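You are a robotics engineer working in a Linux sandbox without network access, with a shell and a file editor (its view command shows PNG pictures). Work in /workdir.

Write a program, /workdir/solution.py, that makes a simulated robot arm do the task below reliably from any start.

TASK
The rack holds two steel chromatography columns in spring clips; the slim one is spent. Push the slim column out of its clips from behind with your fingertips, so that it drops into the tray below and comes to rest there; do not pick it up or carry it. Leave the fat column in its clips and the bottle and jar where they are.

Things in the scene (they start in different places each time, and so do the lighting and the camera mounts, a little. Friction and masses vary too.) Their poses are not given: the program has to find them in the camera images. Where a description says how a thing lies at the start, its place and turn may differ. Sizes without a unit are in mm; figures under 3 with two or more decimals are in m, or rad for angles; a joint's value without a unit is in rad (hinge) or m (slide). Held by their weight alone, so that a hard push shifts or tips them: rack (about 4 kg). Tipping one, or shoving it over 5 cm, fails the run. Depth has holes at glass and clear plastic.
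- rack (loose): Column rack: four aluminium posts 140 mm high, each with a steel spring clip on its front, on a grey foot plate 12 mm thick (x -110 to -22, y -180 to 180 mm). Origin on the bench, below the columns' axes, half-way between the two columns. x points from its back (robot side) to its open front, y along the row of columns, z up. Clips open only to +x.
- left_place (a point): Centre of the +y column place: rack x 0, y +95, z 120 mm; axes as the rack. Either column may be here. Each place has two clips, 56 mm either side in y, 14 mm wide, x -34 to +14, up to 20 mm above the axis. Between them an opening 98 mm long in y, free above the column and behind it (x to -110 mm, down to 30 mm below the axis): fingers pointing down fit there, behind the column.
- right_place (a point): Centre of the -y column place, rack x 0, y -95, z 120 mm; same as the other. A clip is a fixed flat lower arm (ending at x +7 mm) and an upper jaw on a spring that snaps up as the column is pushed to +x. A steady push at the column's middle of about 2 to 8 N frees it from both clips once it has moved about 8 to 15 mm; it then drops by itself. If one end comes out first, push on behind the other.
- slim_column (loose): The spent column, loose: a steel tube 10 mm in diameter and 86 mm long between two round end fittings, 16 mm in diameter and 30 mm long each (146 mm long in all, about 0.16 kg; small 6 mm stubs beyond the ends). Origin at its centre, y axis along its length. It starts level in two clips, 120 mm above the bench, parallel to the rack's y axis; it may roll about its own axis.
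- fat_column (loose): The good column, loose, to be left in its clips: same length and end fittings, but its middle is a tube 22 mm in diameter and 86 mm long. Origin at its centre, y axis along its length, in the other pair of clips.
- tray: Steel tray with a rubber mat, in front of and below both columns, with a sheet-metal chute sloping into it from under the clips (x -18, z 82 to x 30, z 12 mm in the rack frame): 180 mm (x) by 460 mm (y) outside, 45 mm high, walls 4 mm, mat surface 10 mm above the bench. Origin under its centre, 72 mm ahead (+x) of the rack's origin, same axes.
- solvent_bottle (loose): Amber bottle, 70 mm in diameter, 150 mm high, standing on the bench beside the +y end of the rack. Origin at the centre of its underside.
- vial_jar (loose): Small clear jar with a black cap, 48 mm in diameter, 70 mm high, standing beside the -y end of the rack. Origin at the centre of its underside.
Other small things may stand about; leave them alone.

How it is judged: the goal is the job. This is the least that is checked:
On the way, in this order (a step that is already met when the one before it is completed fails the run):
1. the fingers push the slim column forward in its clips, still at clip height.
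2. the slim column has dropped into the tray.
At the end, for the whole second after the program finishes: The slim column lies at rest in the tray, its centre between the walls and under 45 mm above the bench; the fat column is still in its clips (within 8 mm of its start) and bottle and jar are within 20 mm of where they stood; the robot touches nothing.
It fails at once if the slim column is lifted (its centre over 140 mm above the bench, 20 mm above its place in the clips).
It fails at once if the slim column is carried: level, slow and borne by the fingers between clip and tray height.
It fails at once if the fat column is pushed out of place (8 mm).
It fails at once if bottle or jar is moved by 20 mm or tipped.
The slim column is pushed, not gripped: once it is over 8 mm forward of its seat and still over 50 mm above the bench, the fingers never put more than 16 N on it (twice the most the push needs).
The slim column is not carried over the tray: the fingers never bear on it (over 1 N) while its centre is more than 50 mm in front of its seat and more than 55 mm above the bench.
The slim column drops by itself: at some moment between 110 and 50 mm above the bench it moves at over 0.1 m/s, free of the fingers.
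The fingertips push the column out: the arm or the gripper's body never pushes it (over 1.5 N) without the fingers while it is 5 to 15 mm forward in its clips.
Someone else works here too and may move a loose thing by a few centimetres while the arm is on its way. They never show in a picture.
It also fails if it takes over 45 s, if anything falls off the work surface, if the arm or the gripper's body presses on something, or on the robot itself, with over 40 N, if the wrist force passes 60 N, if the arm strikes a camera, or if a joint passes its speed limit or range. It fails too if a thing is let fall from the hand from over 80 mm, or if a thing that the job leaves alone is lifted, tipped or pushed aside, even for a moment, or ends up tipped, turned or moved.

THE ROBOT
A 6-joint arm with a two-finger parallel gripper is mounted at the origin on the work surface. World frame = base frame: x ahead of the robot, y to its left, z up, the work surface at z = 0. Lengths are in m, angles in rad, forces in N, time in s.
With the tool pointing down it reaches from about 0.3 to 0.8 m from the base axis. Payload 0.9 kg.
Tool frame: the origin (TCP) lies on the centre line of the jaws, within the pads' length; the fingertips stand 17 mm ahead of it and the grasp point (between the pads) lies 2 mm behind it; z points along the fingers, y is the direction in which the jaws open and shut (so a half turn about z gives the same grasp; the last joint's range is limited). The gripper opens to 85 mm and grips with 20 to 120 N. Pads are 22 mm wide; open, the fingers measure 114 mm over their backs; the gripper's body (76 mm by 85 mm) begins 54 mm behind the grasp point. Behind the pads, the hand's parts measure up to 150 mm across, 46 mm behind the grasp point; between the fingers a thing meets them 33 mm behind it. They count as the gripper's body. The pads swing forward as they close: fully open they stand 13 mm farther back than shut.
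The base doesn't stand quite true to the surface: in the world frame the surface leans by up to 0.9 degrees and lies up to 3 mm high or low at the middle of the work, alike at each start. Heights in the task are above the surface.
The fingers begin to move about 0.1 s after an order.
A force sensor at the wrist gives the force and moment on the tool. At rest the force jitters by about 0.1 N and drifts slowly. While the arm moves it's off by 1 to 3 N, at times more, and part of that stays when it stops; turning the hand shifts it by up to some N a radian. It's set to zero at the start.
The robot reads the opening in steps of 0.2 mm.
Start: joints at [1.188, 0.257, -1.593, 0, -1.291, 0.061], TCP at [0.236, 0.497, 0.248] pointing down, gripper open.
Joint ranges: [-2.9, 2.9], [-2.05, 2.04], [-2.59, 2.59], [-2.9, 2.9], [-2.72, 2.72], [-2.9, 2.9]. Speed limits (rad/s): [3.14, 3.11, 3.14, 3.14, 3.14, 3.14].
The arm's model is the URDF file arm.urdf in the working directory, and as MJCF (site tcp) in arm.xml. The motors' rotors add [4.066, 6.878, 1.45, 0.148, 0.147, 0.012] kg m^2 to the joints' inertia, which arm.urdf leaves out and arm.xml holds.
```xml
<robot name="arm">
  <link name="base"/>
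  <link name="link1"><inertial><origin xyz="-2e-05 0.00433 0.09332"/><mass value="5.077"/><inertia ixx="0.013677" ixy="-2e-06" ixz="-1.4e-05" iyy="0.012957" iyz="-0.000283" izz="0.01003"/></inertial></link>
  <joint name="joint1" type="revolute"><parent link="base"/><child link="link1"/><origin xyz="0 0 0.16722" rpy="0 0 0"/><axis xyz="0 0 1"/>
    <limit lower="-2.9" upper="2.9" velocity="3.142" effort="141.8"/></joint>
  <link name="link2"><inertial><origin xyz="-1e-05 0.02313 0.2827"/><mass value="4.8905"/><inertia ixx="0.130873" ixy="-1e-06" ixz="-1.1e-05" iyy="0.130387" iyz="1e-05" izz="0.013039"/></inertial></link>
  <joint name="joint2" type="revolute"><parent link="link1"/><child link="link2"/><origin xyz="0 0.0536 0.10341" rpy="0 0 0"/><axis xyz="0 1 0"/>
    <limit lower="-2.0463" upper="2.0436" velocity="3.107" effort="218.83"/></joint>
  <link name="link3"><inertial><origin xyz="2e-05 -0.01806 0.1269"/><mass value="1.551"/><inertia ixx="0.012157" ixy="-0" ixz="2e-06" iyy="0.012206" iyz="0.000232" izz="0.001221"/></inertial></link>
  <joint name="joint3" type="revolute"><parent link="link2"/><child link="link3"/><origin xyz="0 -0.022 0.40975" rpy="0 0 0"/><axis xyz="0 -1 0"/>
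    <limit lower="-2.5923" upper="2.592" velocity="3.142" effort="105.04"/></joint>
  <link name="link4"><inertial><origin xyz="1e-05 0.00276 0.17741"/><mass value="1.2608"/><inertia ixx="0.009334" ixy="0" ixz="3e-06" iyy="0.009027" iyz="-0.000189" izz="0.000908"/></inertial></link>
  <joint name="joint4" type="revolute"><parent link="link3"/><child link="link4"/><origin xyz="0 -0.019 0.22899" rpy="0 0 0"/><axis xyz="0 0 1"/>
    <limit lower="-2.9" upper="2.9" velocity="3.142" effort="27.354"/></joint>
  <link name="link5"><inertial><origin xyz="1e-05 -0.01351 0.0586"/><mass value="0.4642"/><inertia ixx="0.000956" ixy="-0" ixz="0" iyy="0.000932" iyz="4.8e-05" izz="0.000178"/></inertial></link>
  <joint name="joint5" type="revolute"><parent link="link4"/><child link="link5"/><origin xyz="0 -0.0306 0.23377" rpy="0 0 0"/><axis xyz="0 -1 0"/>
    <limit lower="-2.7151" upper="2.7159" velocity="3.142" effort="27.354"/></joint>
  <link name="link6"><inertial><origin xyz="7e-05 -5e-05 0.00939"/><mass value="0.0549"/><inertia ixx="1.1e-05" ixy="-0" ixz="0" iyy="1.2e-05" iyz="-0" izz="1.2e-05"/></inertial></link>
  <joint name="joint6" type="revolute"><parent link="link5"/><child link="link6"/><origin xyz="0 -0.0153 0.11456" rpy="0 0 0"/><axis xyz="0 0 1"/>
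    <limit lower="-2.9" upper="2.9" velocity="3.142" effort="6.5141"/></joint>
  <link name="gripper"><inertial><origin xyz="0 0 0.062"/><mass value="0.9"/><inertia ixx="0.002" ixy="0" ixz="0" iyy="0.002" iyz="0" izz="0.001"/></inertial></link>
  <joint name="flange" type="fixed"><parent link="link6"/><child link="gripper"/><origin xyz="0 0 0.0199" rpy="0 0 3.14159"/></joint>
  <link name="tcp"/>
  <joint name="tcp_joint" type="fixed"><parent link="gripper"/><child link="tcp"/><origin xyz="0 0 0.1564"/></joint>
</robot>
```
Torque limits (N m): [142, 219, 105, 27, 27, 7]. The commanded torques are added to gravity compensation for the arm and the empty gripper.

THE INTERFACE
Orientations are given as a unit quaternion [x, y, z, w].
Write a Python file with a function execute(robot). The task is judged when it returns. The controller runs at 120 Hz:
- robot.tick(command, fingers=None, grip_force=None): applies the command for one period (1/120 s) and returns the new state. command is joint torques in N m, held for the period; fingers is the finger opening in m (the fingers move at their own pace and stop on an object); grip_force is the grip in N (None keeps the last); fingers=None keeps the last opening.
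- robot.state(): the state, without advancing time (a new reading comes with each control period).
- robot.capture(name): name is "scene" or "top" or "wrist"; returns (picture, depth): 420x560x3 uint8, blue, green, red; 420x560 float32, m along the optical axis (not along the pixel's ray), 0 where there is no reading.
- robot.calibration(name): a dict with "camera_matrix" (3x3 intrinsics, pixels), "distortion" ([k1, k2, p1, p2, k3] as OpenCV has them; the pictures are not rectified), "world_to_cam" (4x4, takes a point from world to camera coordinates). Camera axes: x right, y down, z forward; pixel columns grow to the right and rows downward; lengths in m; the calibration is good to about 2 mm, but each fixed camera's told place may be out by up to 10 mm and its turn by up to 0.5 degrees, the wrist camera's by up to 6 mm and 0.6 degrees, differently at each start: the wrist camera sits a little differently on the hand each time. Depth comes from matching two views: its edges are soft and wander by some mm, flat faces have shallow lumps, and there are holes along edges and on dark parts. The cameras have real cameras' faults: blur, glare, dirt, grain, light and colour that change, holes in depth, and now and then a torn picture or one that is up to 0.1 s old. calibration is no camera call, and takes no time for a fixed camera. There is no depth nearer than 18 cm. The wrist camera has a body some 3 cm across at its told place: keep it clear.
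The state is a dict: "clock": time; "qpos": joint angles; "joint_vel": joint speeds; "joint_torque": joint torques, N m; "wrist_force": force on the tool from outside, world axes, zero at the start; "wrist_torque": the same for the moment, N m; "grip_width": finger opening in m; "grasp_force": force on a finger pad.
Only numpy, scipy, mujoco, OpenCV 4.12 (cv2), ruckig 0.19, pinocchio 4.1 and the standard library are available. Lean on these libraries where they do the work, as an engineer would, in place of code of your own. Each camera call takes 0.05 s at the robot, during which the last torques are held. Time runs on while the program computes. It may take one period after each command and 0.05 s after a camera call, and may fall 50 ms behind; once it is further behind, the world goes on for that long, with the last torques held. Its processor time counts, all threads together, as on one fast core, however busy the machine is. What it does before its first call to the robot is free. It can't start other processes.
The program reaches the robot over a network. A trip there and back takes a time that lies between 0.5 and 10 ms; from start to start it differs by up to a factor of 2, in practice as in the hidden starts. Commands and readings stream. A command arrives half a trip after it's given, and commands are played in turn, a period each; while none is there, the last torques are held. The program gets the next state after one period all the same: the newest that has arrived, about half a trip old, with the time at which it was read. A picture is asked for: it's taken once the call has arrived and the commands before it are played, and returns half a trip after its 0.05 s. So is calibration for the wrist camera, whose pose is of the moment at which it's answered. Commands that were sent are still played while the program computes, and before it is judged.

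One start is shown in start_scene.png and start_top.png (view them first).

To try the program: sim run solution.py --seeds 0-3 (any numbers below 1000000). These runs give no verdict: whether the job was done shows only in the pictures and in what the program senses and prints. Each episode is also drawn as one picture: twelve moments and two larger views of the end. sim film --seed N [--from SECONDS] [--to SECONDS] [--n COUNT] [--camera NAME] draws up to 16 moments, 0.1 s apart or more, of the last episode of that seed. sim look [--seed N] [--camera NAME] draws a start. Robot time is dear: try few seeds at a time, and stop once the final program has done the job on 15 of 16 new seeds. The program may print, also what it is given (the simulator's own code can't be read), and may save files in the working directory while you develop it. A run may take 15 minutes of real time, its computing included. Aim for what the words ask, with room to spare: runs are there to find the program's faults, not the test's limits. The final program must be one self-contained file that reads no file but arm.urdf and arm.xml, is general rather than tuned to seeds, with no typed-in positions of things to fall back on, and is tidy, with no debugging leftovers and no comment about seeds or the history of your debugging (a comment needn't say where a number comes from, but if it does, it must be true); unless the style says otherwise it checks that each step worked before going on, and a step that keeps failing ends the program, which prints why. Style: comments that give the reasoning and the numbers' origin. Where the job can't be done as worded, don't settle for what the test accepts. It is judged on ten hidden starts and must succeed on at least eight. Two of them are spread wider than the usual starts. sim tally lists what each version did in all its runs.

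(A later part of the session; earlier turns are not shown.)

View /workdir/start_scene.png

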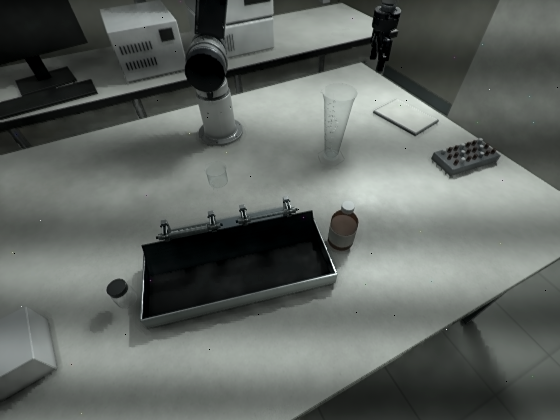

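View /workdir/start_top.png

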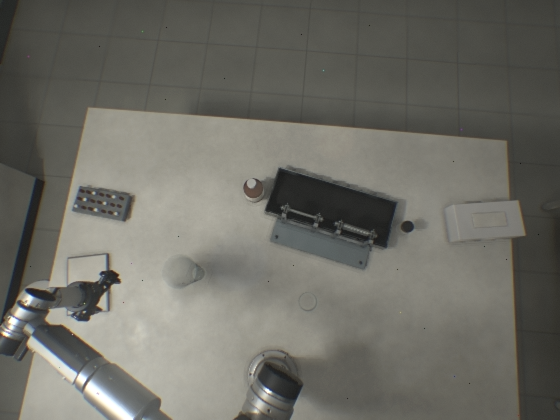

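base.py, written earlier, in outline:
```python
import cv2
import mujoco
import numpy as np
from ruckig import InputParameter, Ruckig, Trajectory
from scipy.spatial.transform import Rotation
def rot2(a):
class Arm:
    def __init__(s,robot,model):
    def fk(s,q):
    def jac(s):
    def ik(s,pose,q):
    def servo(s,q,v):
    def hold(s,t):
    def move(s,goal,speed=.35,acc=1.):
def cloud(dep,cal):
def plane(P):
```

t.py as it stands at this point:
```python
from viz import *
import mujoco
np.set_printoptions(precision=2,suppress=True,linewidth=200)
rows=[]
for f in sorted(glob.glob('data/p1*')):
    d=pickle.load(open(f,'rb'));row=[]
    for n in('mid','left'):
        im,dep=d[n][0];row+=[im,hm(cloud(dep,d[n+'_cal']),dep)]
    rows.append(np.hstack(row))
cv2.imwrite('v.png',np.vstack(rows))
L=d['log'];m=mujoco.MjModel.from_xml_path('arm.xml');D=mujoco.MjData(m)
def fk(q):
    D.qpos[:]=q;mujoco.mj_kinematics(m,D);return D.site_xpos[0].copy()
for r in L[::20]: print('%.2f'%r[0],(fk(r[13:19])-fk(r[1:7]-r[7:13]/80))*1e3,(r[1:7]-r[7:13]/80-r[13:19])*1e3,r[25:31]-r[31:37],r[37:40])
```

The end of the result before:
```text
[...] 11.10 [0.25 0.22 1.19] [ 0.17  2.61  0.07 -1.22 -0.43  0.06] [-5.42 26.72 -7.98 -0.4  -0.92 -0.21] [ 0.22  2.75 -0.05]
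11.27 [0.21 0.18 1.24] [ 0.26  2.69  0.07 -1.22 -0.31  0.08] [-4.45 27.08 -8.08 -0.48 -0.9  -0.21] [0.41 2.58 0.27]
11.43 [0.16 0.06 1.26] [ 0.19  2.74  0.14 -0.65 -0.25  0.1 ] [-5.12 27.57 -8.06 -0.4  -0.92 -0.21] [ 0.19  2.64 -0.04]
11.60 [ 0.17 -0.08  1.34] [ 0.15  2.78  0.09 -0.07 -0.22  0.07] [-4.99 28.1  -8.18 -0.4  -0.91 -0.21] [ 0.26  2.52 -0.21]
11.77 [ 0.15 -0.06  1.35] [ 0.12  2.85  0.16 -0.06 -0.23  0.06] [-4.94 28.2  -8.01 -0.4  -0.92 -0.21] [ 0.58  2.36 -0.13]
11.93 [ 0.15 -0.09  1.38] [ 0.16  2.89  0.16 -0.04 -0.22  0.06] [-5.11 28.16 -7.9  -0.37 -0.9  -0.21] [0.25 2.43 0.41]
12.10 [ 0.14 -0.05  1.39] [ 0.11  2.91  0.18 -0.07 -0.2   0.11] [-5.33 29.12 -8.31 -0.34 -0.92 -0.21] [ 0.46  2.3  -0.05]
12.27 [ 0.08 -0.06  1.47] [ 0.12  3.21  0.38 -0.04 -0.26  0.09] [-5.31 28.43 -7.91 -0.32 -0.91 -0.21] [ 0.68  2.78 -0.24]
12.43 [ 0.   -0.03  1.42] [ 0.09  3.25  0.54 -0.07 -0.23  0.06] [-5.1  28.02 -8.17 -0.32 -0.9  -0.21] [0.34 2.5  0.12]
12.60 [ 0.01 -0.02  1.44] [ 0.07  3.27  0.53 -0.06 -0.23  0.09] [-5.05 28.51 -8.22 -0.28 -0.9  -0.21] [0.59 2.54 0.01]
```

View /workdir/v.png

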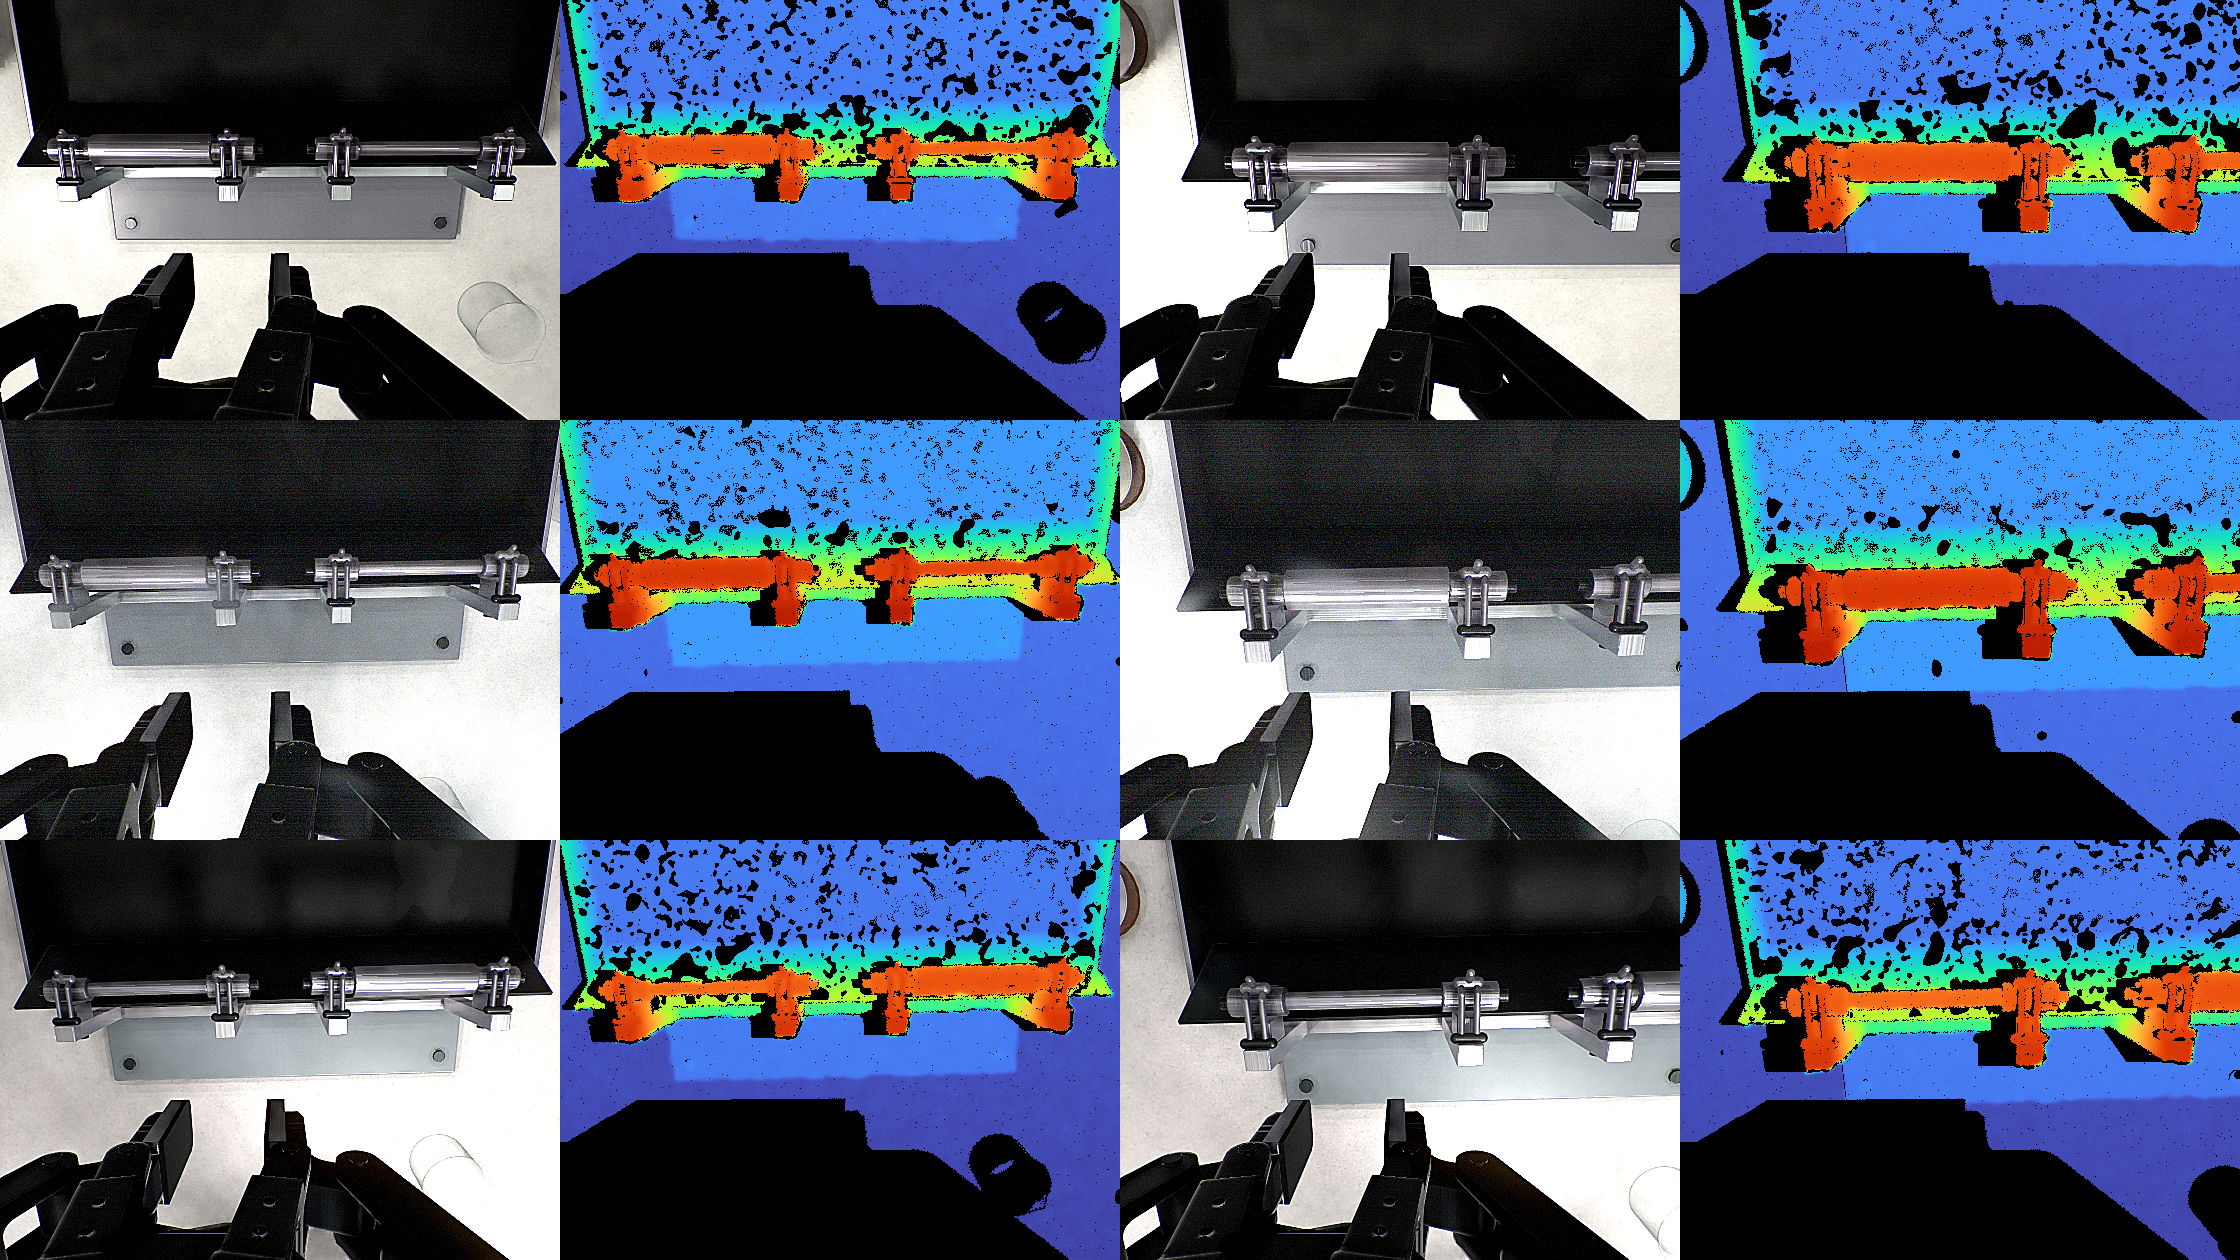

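```bash
cd /workdir; cat > t.py <<'E'
from base import *
import glob,pickle
np.set_printoptions(precision=4,suppress=True,linewidth=200)
rows=[]
for f in sorted(glob.glob('data/p1*')):
    d=pickle.load(open(f,'rb'));row=[];x,y,yaw=d['rack']
    for n in('far','mid','scene2'):
        P=cloud(d[n][0][1],d[n+'_cal']);c=plane(P);print(n,c,c@[x,y,1])
        xy=(P[:,:2]-[x,y])@rot2(yaw);o=np.argsort(P[:,2]);xy=xy[o];z=P[o,2]
        H=np.full((450,750),-1.);i=((.18-xy[:,0])*1500).astype(int);j=((.25-xy[:,1])*1500).astype(int);k=(i>=0)&(i<450)&(j>=0)&(j<750)
        H[i[k],j[k]]=z[k];H=cv2.dilate(H,np.ones((2,2)) if n!='scene2' else np.ones((4,4)))
        im=cv2.applyColorMap(np.clip((H+.01)/.16*255,0,255).astype(np.uint8),cv2.COLORMAP_TURBO);im[H<-.5]=0;im[270,::4]=255;im[345,::4]=255;row.append(im)
    rows.append(np.hstack(row))
cv2.imwrite('v.png',np.vstack(rows))
cv2.imwrite('w.png',np.hstack([d['far'][0][0],d['scene2'][0][0]]))
E
python3 t.py
```

View /workdir/v.png

View /workdir/w.png

```text
far [ 0.0486 -0.0168 -0.019 ] 0.0028958753525758114
mid [ 0.0521 -0.0157 -0.0203] 0.003371626525551341
scene2 [ 0.0091 -0.0103 -0.0005] 0.0029202154778686443
far [ 0.0424 -0.0108 -0.012 ] 0.010990497852163756
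mid [ 0.0464 -0.0102 -0.0137] 0.011555637483910102
scene2 [ 0.0166 -0.0063 -0.0114] -0.002488408489246672
far [ 0.0445 -0.017  -0.0208] 0.0017716075840058694
mid [ 0.048  -0.018  -0.0221] 0.0021526232712003497
scene2 [ 0.0082 -0.0058 -0.0001] 0.004104475008665359
```

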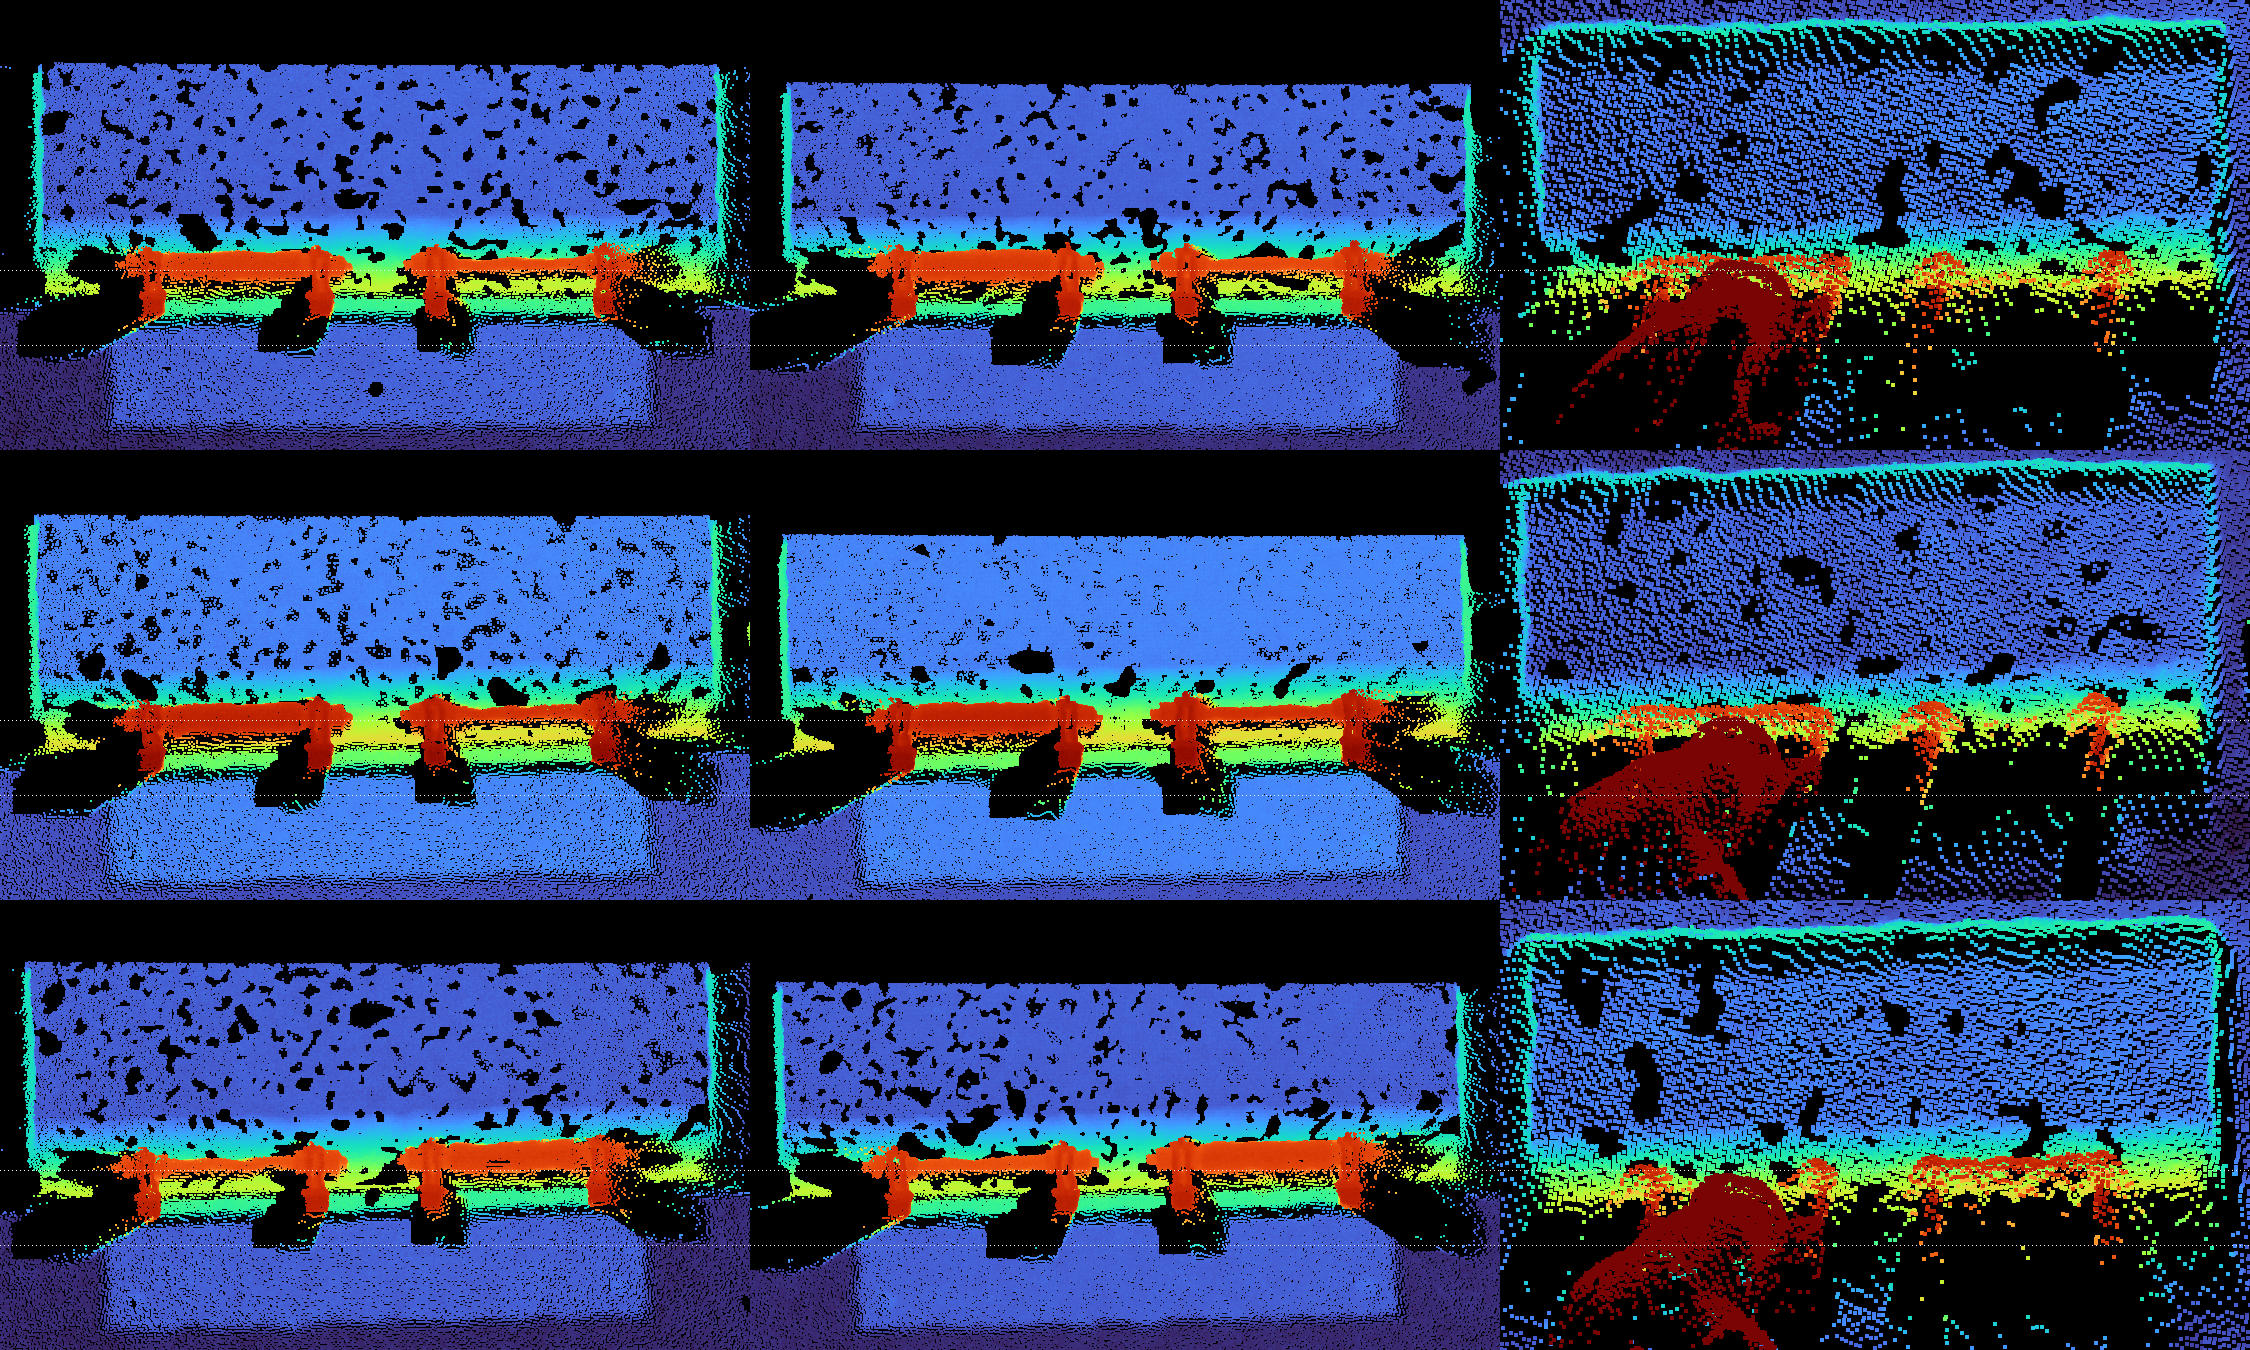

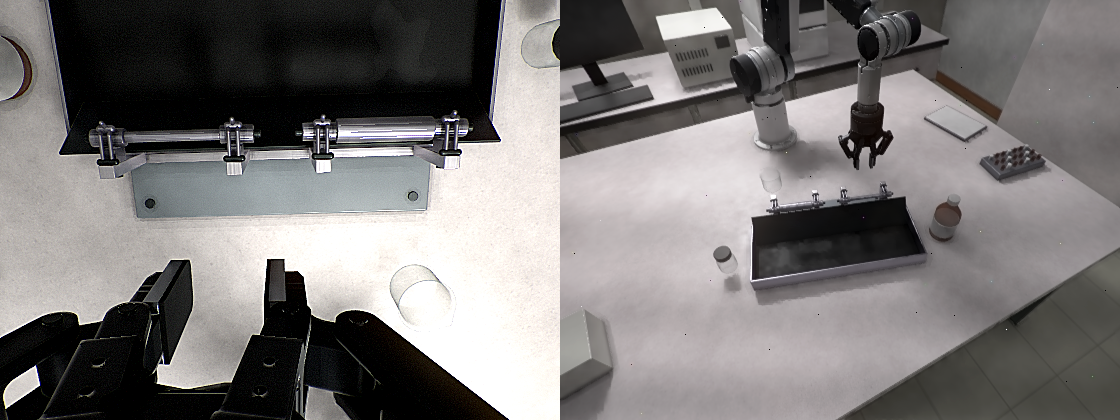

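```bash
cd /workdir; cat > solution.py <<'E'
"""Push the spent (slim) column out of its clips so that it drops into the tray.

1. The fixed cameras find the rack to about a centimetre.
2. From above, the wrist camera finds it more exactly and measures both tubes.
3. A last look from just over the slim column catches a rack that was moved.
4. The fingers, a little apart, go down behind the tube and push it forward,
   watched by the wrist force sensor.
5. The wrist camera checks that the clips are empty and that the column lies
   still in the tray. If it is still in a clip, the push is repeated.

Units are m, rad, N and s. "Rack frame" is the task's: x to the open front,
y along the columns.
"""
from dataclasses import dataclass

import cv2
import mujoco
import numpy as np
from ruckig import InputParameter, Ruckig, Trajectory
from scipy.spatial.transform import Rotation

DT = 1 / 120

# Sizes from the task's description.
PLACE_Y = 0.095             # rack centre to each column's centre
AXIS_Z = 0.120              # column axes above the bench
POST_Z = 0.140              # top of posts and clips
CLIP_Y = 0.056              # column centre to each of its clips
CLIP_HALF_WIDTH = 0.007
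CLIP_BACK, CLIP_FRONT = -0.034, 0.014
COLUMN_HALF_LENGTH = 0.073
SLIM_RADIUS, FITTING_RADIUS, FAT_RADIUS = 0.005, 0.008, 0.011
TRAY_X, TRAY_HALF_X, TRAY_HALF_Y, TRAY_Z = 0.072, 0.090, 0.230, 0.045
FINGERTIP = 0.017           # TCP to fingertips
PAD_HALF_WIDTH = 0.011

# Glassware gives no depth, so the hand crosses the bench above it: the tallest
# piece measured 0.24 in the pictures. From this height, with the TCP at
# SURVEY_XY in the rack frame, the wrist camera sees the rack and the whole tray.
TRAVEL_Z = 0.35
SURVEY_XY = (0.010, 0.020)
# The camera is 0.125 above the TCP and has no depth nearer than 0.18, so this is
# about the lowest TCP height over the axis from which it still sees the posts.
HOVER = 0.09
# Two fingertips apart keep the column square, so both ends leave together. They
# then measure 59 mm over their backs: 19 mm to spare each side in the 98 mm gap.
PUSH_OPENING = 0.030
# The pads start 14 mm behind the tube and end where they would have moved it by
# 30 mm. Give or take the wrist camera's 8 mm error, that is past the 15 mm that
# frees it and short of the 50 mm that would count as carrying.
CONTACT_X = -SLIM_RADIUS - PAD_HALF_WIDTH
PUSH_FROM, PUSH_TO = CONTACT_X - 0.014, CONTACT_X + 0.030
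PUSH_FORCE_LIMIT = 12.0     # half-way between the 8 N needed and the 16 N allowed
BUMP_FORCE_LIMIT = 5.0      # above the sensor's 3 N error in motion
# A push and its check take about 12 s of the 45 s allowed.
LAST_PUSH_START, LAST_LOOK = 30.0, 42.0


class Failure(Exception):
    """A step has failed for good; the message says why."""


def turn(angle):
    c, s = np.cos(angle), np.sin(angle)
    return np.array([[c, -s], [s, c]])


@dataclass
class Frame:
    """A frame on the bench. Heights stay world heights."""
    xy: np.ndarray
    yaw: float

    def local(self, points):
        return np.c_[(points[:, :2] - self.xy) @ turn(self.yaw), points[:, 2]]

    def pose(self, x, y, z):
        """Tool pose (x, y, z, yaw) at a local point, the jaws opening along y."""
        return np.r_[self.xy + turn(self.yaw) @ [x, y], z, self.yaw]


# ------------------------------------------------------------------- motion

class Arm:
    """Torque control along straight lines, the tool always pointing down."""

    # Loop bandwidth in rad/s, low enough for some 20 ms of network and sampling lag.
    BANDWIDTH = np.array([22.0, 22.0, 24.0, 28.0, 28.0, 30.0])
    DAMPING_RATIO = 0.8
    INTEGRAL_RATE = 4.0     # 1/s, well under the bandwidth
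    LAG = 1.5 * DT          # typical age of a reading when its command is played
    # Joint friction in N m: about 80% of what slow moves showed, so that feeding it
    # forward never drives a joint by itself. The integral term takes the rest.
    FRICTION = np.array([4.0, 8.5, 3.7, 0.8, 0.75, 0.17])
    TORQUE_LIMIT = np.array([142.0, 219.0, 105.0, 27.0, 27.0, 7.0])

    def __init__(self, robot):
        self.model = mujoco.MjModel.from_xml_path("arm.xml")
        self.model.opt.gravity[:] = 0       # the robot compensates gravity itself
        self.data = mujoco.MjData(self.model)
        self.robot = robot
        self.state = robot.state()
        self.q = np.array(self.state["qpos"])
        self.dq = np.zeros(6)
        self.integral = np.zeros(6)
        self.opening = PUSH_OPENING
        position, rotation, _ = self._kinematics(self.q)
        self.pose = np.r_[position, np.arctan2(rotation[1, 0], rotation[0, 0])]

    @property
    def clock(self):
        return self.state["clock"]

    def _kinematics(self, q):
        self.data.qpos[:] = q
        mujoco.mj_kinematics(self.model, self.data)
        mujoco.mj_comPos(self.model, self.data)
        tcp = self.data.site("tcp")
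        jacobian = np.zeros((6, 6))
        mujoco.mj_jacSite(self.model, self.data, jacobian[:3], jacobian[3:], tcp.id)
        return tcp.xpos.copy(), tcp.xmat.reshape(3, 3).copy(), jacobian

    def _solve(self, pose, steps):
        """Newton steps from the present joints; returns joints, Jacobian, error."""
        c, s = np.cos(pose[3]), np.sin(pose[3])
        wanted = np.array([[c, s, 0], [s, -c, 0], [0, 0, -1]])
        q = self.q
        for _ in range(steps):
            position, rotation, jacobian = self._kinematics(q)
            error = np.r_[pose[:3] - position,
                          Rotation.from_matrix(wanted @ rotation.T).as_rotvec()]
            step = np.linalg.solve(jacobian, error)
            q = q + step / max(1.0, np.abs(step).max() / 0.2)   # stay on this branch
        return q, jacobian, np.linalg.norm(error)

    def _servo(self, q, dq):
        """One period of computed-torque PID control."""
        ddq = (dq - self.dq) / DT
        self.q, self.dq = q, dq
        self._kinematics(q)
        mujoco.mj_forward(self.model, self.data)
        error = q - self.LAG * dq - self.state["qpos"]
        rate_error = dq - self.state["joint_vel"]
        spring, drive = np.zeros(6), np.zeros(6)
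        mujoco.mj_mulM(self.model, self.data, spring, self.BANDWIDTH ** 2 * error)
        mujoco.mj_mulM(self.model, self.data, drive,
                       ddq + 2 * self.DAMPING_RATIO * self.BANDWIDTH * rate_error)
        self.integral = np.clip(self.integral + self.INTEGRAL_RATE * DT * spring,
                                -self.FRICTION, self.FRICTION)
        torque = spring + drive + self.integral + self.FRICTION * np.tanh(dq / 0.005)
        self.state = self.robot.tick(np.clip(torque, -self.TORQUE_LIMIT, self.TORQUE_LIMIT),
                                     fingers=self.opening, grip_force=20)

    def hold(self, seconds):
        """Stand still; returns the mean wrist force of the second half of the wait."""
        forces = []
        for _ in range(round(seconds / DT)):
            self._servo(self.q, np.zeros(6))
            forces.append(self.state["wrist_force"])
        return np.mean(forces[len(forces) // 2:], axis=0)

    def move(self, goal, speed=0.35, force_limit=None):
        """Go straight to a pose. Returns False if the force limit stopped the move."""
        q, _, error = self._solve(goal, 30)
        low, high = self.model.jnt_range.T
        if error > 1e-4 or np.any(q < low + 0.05) or np.any(q > high - 0.05):
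            raise Failure(f"the pose {np.round(goal, 3)} is out of reach")
        # The sensor's offset changes with every move, so it is read anew.
        offset = self.hold(0.2) if force_limit else None

        start, change = self.pose, goal - self.pose
        # A radian of turn is timed like 0.3 m of travel: about 1.2 rad/s at most.
        length = max(np.linalg.norm(change[:3]), 0.3 * abs(change[3]), 1e-4)
        limits = InputParameter(1)
        limits.current_position, limits.target_position = [0.0], [length]
        limits.max_velocity, limits.max_acceleration, limits.max_jerk = [speed], [1.0], [8.0]
        path = Trajectory(1)
        Ruckig(1).calculate(limits, path)

        for t in np.arange(DT, path.duration + DT, DT):
            (along,), (rate,), _ = path.at_time(min(t, path.duration))
            self.pose = start + change * along / length
            vx, vy, vz, spin = change * rate / length
            q, jacobian, _ = self._solve(self.pose, 2)
            self._servo(q, np.linalg.solve(jacobian, [vx, vy, vz, 0, 0, spin]))
            if force_limit and np.linalg.norm(self.state["wrist_force"] - offset) > force_limit:
                return False
        return True


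# --------------------------------------------------------------- perception

def look(arm, camera):
    """World points from one depth picture."""
    arm.hold(0.2)           # a picture may be 0.1 s old: be at rest for longer
    _, depth = arm.robot.capture(camera)
    calibration = arm.robot.calibration(camera)
    rows, columns = np.nonzero(depth > 0)
    if len(rows) == 0:
        return np.empty((0, 3))
    rays = cv2.undistortPoints(np.c_[columns, rows].astype(np.float32)[:, None],
                               np.asarray(calibration["camera_matrix"]),
                               np.asarray(calibration["distortion"]))[:, 0]
    z = depth[rows, columns][:, None]
    to_world = np.linalg.inv(calibration["world_to_cam"])
    return np.c_[rays * z, z] @ to_world[:3, :3].T + to_world[:3, 3]


def level(points):
    """Refer heights to the bench as seen, which takes out a fixed camera's error."""
    x, y, z = points.T
    bench = points[(np.abs(z) < 0.04) & (x > 0.1) & (np.hypot(x, y) < 0.9)][::7]
    if len(bench) < 500:
        return np.empty((0, 3))
    basis = np.c_[bench[:, :2], np.ones(len(bench))]
    plane = np.array([0, 0, np.median(bench[:, 2])])
    for tolerance in (0.015, 0.008, 0.005):
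        near = np.abs(basis @ plane - bench[:, 2]) < tolerance
        plane = np.linalg.lstsq(basis[near], bench[near, 2], rcond=None)[0]
    return np.c_[x, y, z - points[:, :2] @ plane[:2] - plane[2]]


def grid(reach, cell):
    """Centres (n, n, 2) of the cells of a square grid about the origin."""
    half = round(reach / cell)
    ticks = np.arange(-half, half + 1) * cell
    return np.stack(np.meshgrid(ticks, ticks, indexing="ij"), axis=-1)


def height_map(points, reach, cell):
    """Mean height in each cell of grid(reach, cell), NaN where nothing was seen."""
    half = round(reach / cell)
    n = 2 * half + 1
    index = np.rint(points[:, :2] / cell).astype(int) + half
    inside = np.all((index >= 0) & (index < n), axis=1)
    flat = index[inside] @ [n, 1]
    count = np.bincount(flat, minlength=n * n)
    total = np.bincount(flat, points[inside, 2], minlength=n * n)
    return np.where(count > 0, total / np.maximum(count, 1), np.nan).reshape(n, n)


def at_clip_height(points):
    """The tops of clips and columns: well above the chute, whose edge is at 0.082."""
    return points[(points[:, 2] > AXIS_Z - 0.012) & (points[:, 2] < POST_Z + 0.02)]


def match_rack(clouds, guess, reach, turns, cell):
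    """Search within `reach` of a guess for the plan view of four clips and two columns.

    Returns the frame and a score: the share of that outline seen at clip height,
    less a penalty for whatever is seen at that height around it.
    """
    size = 0.23             # half-size of a template that holds the rack at any turn
    seen = np.mean([np.isfinite(height_map(guess.local(at_clip_height(cloud)), reach + size, cell))
                    for cloud in clouds], axis=0).astype(np.float32)
    centres = grid(size, cell)
    best_score, best = -np.inf, None
    for angle in turns:
        x, y = np.moveaxis(centres @ turn(angle), -1, 0)
        along = np.abs(np.abs(y) - PLACE_Y)
        blur = cell / 2     # a cell is marked when any part of it is covered
        clips = ((np.abs(along - CLIP_Y) < CLIP_HALF_WIDTH + blur)
                 & (x > CLIP_BACK - blur) & (x < CLIP_FRONT + blur))
        outline = clips | ((along < COLUMN_HALF_LENGTH) & (np.abs(x) < FITTING_RADIUS + blur))
        around = (np.abs(x) < 0.07) & (np.abs(y) < 0.21)
        template = np.where(outline, 1.0, -0.5 * around) / outline.sum()
        scores = cv2.matchTemplate(seen, template.astype(np.float32), cv2.TM_CCORR)
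        peak = np.unravel_index(scores.argmax(), scores.shape)
        if scores[peak] > best_score:
            shift = (np.array(peak) - (len(scores) - 1) / 2) * cell
            best_score = scores[peak]
            best = Frame(guess.xy + turn(guess.yaw) @ shift, guess.yaw + angle)
    return best, best_score


def refine_rack(cloud, guess):
    """Rack frame from a wrist picture, allowing for a shove of some cm; None if unseen."""
    rough, _ = match_rack([cloud], guess, 0.07, np.radians(np.arange(-18, 19, 3)), 0.005)
    rack, score = match_rack([cloud], rough, 0.008, np.radians(np.arange(-3, 3.1, 0.5)), 0.002)
    return rack if score > 0.3 else None


def measure_tube(cloud, rack, side):
    """Width and top height of the tube at a place (side +1 or -1); (0, NaN) if none."""
    x, y, z = rack.local(at_clip_height(cloud)).T
    # Only the middle 60 mm of the 86 mm tube: depth smears the fittings inward.
    tube = (np.abs(y - side * PLACE_Y) < 0.03) & (np.abs(x) < 0.025)
    if tube.sum() < 60:     # a tenth of what the slim tube gives from the survey pose
        return 0.0, np.nan
    back, front = np.percentile(x[tube], [5, 95])
    return (front - back) / 0.9, np.percentile(z[tube], 80)
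E
cp solution.py probe2.py; cat >> probe2.py <<'E'
def execute(robot):
    arm=Arm(robot)
    rack,sc=match_rack([level(look(arm,c)) for c in('top','scene')],Frame(np.array([.5,0]),0),.4,np.radians(np.arange(-75,76,3)),.005)
    print(rack,sc,arm.clock)
    arm.move(np.r_[arm.pose[:2],TRAVEL_Z,arm.pose[3]]);S=rack.pose(*SURVEY_XY,TRAVEL_Z);arm.move(S)
    c=look(arm,'wrist');rack=refine_rack(c,rack);T={s:measure_tube(c,rack,s) for s in(1,-1)};print(rack,T,arm.clock)
    s=min(T,key=lambda s:T[s][0]);z=(T[-s][1]-FAT_RADIUS+AXIS_Z)/2;y=s*PLACE_Y
    arm.move(rack.pose(PUSH_FROM,y,z+HOVER));c=look(arm,'wrist');rack=refine_rack(c,rack);print(rack,measure_tube(c,rack,s),arm.clock)
    arm.move(rack.pose(PUSH_FROM,y,z+.05))
    print(arm.move(rack.pose(PUSH_FROM,y,z+.002),.035,5),arm.clock)
    print(arm.move(rack.pose(PUSH_TO,y,z+.002),.02,12),arm.clock)
    look(arm,'wrist')
    arm.move(rack.pose(PUSH_FROM,y,z+.002),.1);arm.move(rack.pose(PUSH_FROM,y,z+HOVER));arm.move(S)
    for i in range(4): look(arm,'wrist');arm.hold(.5)
E
cat > rec.txt <<'E'

_execute=execute
class _Rec:
    def __init__(s,r): s.r=r;s.log=[];s.pics=[]
    def state(s): return s.r.state()
    def tick(s,c,**k):
        st=s.r.tick(c,**k);s.log.append(np.r_[st['clock'],st['qpos'],st['wrist_force'],st['grip_width'],st['grasp_force'],c,_A[0].pose]);return st
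    def capture(s,n):
        p=s.r.capture(n);s.pics.append([n,s.r.state()['clock'],*p]);return p
    def calibration(s,n):
        c=s.r.calibration(n);s.pics[-1].append(c);return c
_A=[];_init=Arm.__init__
def _i(s,r): _A[:]=[s];_init(s,r)
Arm.__init__=_i
def execute(robot):
    import pickle,zlib
    r=_Rec(robot)
    try:_execute(r)
    finally:
        tag=zlib.crc32(r.pics[0][4]['world_to_cam'].tobytes())%100000;print('tag',tag)
        pickle.dump({'log':np.array(r.log),'pics':r.pics},open(f'data/r_{tag}.pkl','wb'))
E
cat rec.txt >> probe2.py
cat > t.py <<'E'
from solution import *
from base import cloud
import glob,pickle,time
for f in sorted(glob.glob('data/p1*')):
    d=pickle.load(open(f,'rb'));t=time.process_time()
    r,sc=match_rack([level(cloud(d[n][0][1],d[n+'_cal'])) for n in('top','scene')],Frame(np.array([.5,0]),0),.4,np.radians(np.arange(-75,76,3)),.005);print(r,sc,time.process_time()-t)
    for n in('far','mid','left','right'):
      for k in (0,1):
        t=time.process_time();c=cloud(d[n][k][1],d[n+'_cal']);R=refine_rack(c,r);print(n,R.xy.round(4),round(R.yaw,3),match_rack([c],R,.002,[0],.002)[1],np.round([measure_tube(c,R,s) for s in(1,-1)],4).ravel(),round(time.process_time()-t,2))
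E
python3 t.py
```

```text
Frame(xy=array([0.48, 0.09]), yaw=np.float64(-0.15707963267948966)) 0.49635568 0.2840593920000001
far [0.4849 0.0892] -0.157 0.7837389 [0.0187 0.1271 0.0087 0.1225] 0.23
far [0.4849 0.0892] -0.148 0.7845686 [0.0194 0.1269 0.0097 0.1223] 0.22
mid [0.4849 0.0892] -0.148 0.7776549 [0.02   0.1272 0.0093 0.1223] 0.23
mid [0.4849 0.0892] -0.157 0.7970133 [0.0199 0.1272 0.0087 0.1226] 0.34
left [0.4849 0.0892] -0.157 0.5716261 [0.0199 0.1273 0.0107 0.1223] 0.28
left [0.4849 0.0892] -0.148 0.57300884 [0.0197 0.1273 0.01   0.1224] 0.25
right [0.4849 0.0892] -0.148 0.42477876 [0.        nan 0.009  0.1227] 0.25
right [0.4849 0.0892] -0.148 0.42809734 [0.        nan 0.0088 0.1226] 0.25
Frame(xy=array([0.55, 0.04]), yaw=np.float64(-0.10471975511965978)) 0.51873195 0.312946599
far [0.5547 0.0365] -0.096 0.789823 [0.0202 0.1355 0.0094 0.1299] 0.23
far [0.5547 0.0365] -0.079 0.80309737 [0.0208 0.1355 0.0097 0.1299] 0.18
mid [0.5544 0.0345] -0.079 0.7795907 [0.0204 0.1354 0.0095 0.1303] 0.25
mid [0.5547 0.0365] -0.079 0.7903761 [0.0205 0.1355 0.01   0.1303] 0.26
left [0.5566 0.0363] -0.079 0.5555863 [0.0196 0.1353 0.0117 0.1295] 0.25
left [0.5544 0.0345] -0.096 0.5647124 [0.0199 0.1352 0.0128 0.1294] 0.24
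right [0.5544 0.0345] -0.079 0.4164823 [0.        nan 0.0094 0.1308] 0.27
right [0.5555 0.0347] -0.087 0.4164823 [0.        nan 0.0099 0.1307] 0.24
Frame(xy=array([0.505, 0.005]), yaw=np.float64(-0.2617993877991494)) 0.5387426 0.3134310210000004
far [0.5137 0.0027] -0.288 0.78125 [0.0082 0.1206 0.0194 0.1266] 0.24
far [0.5137 0.0027] -0.288 0.7829093 [0.0085 0.1206 0.02   0.1266] 0.3
mid [0.5127 0.002 ] -0.288 0.78678095 [0.0089 0.1209 0.0198 0.1265] 0.25
mid [0.5127 0.002 ] -0.288 0.77820796 [0.0081 0.1208 0.0202 0.1266] 0.24
left [0.5147 0.0024] -0.288 0.53318584 [0.0093 0.1206 0.0211 0.1263] 0.24
left [0.5147 0.0024] -0.288 0.5273783 [0.0089 0.1207 0.0214 0.1265] 0.23
right [0.5132 0.0007] -0.288 0.46957964 [0.        nan 0.02   0.1268] 0.25
right [0.5132 0.0007] -0.288 0.46487832 [0.        nan 0.0201 0.1268] 0.4
```

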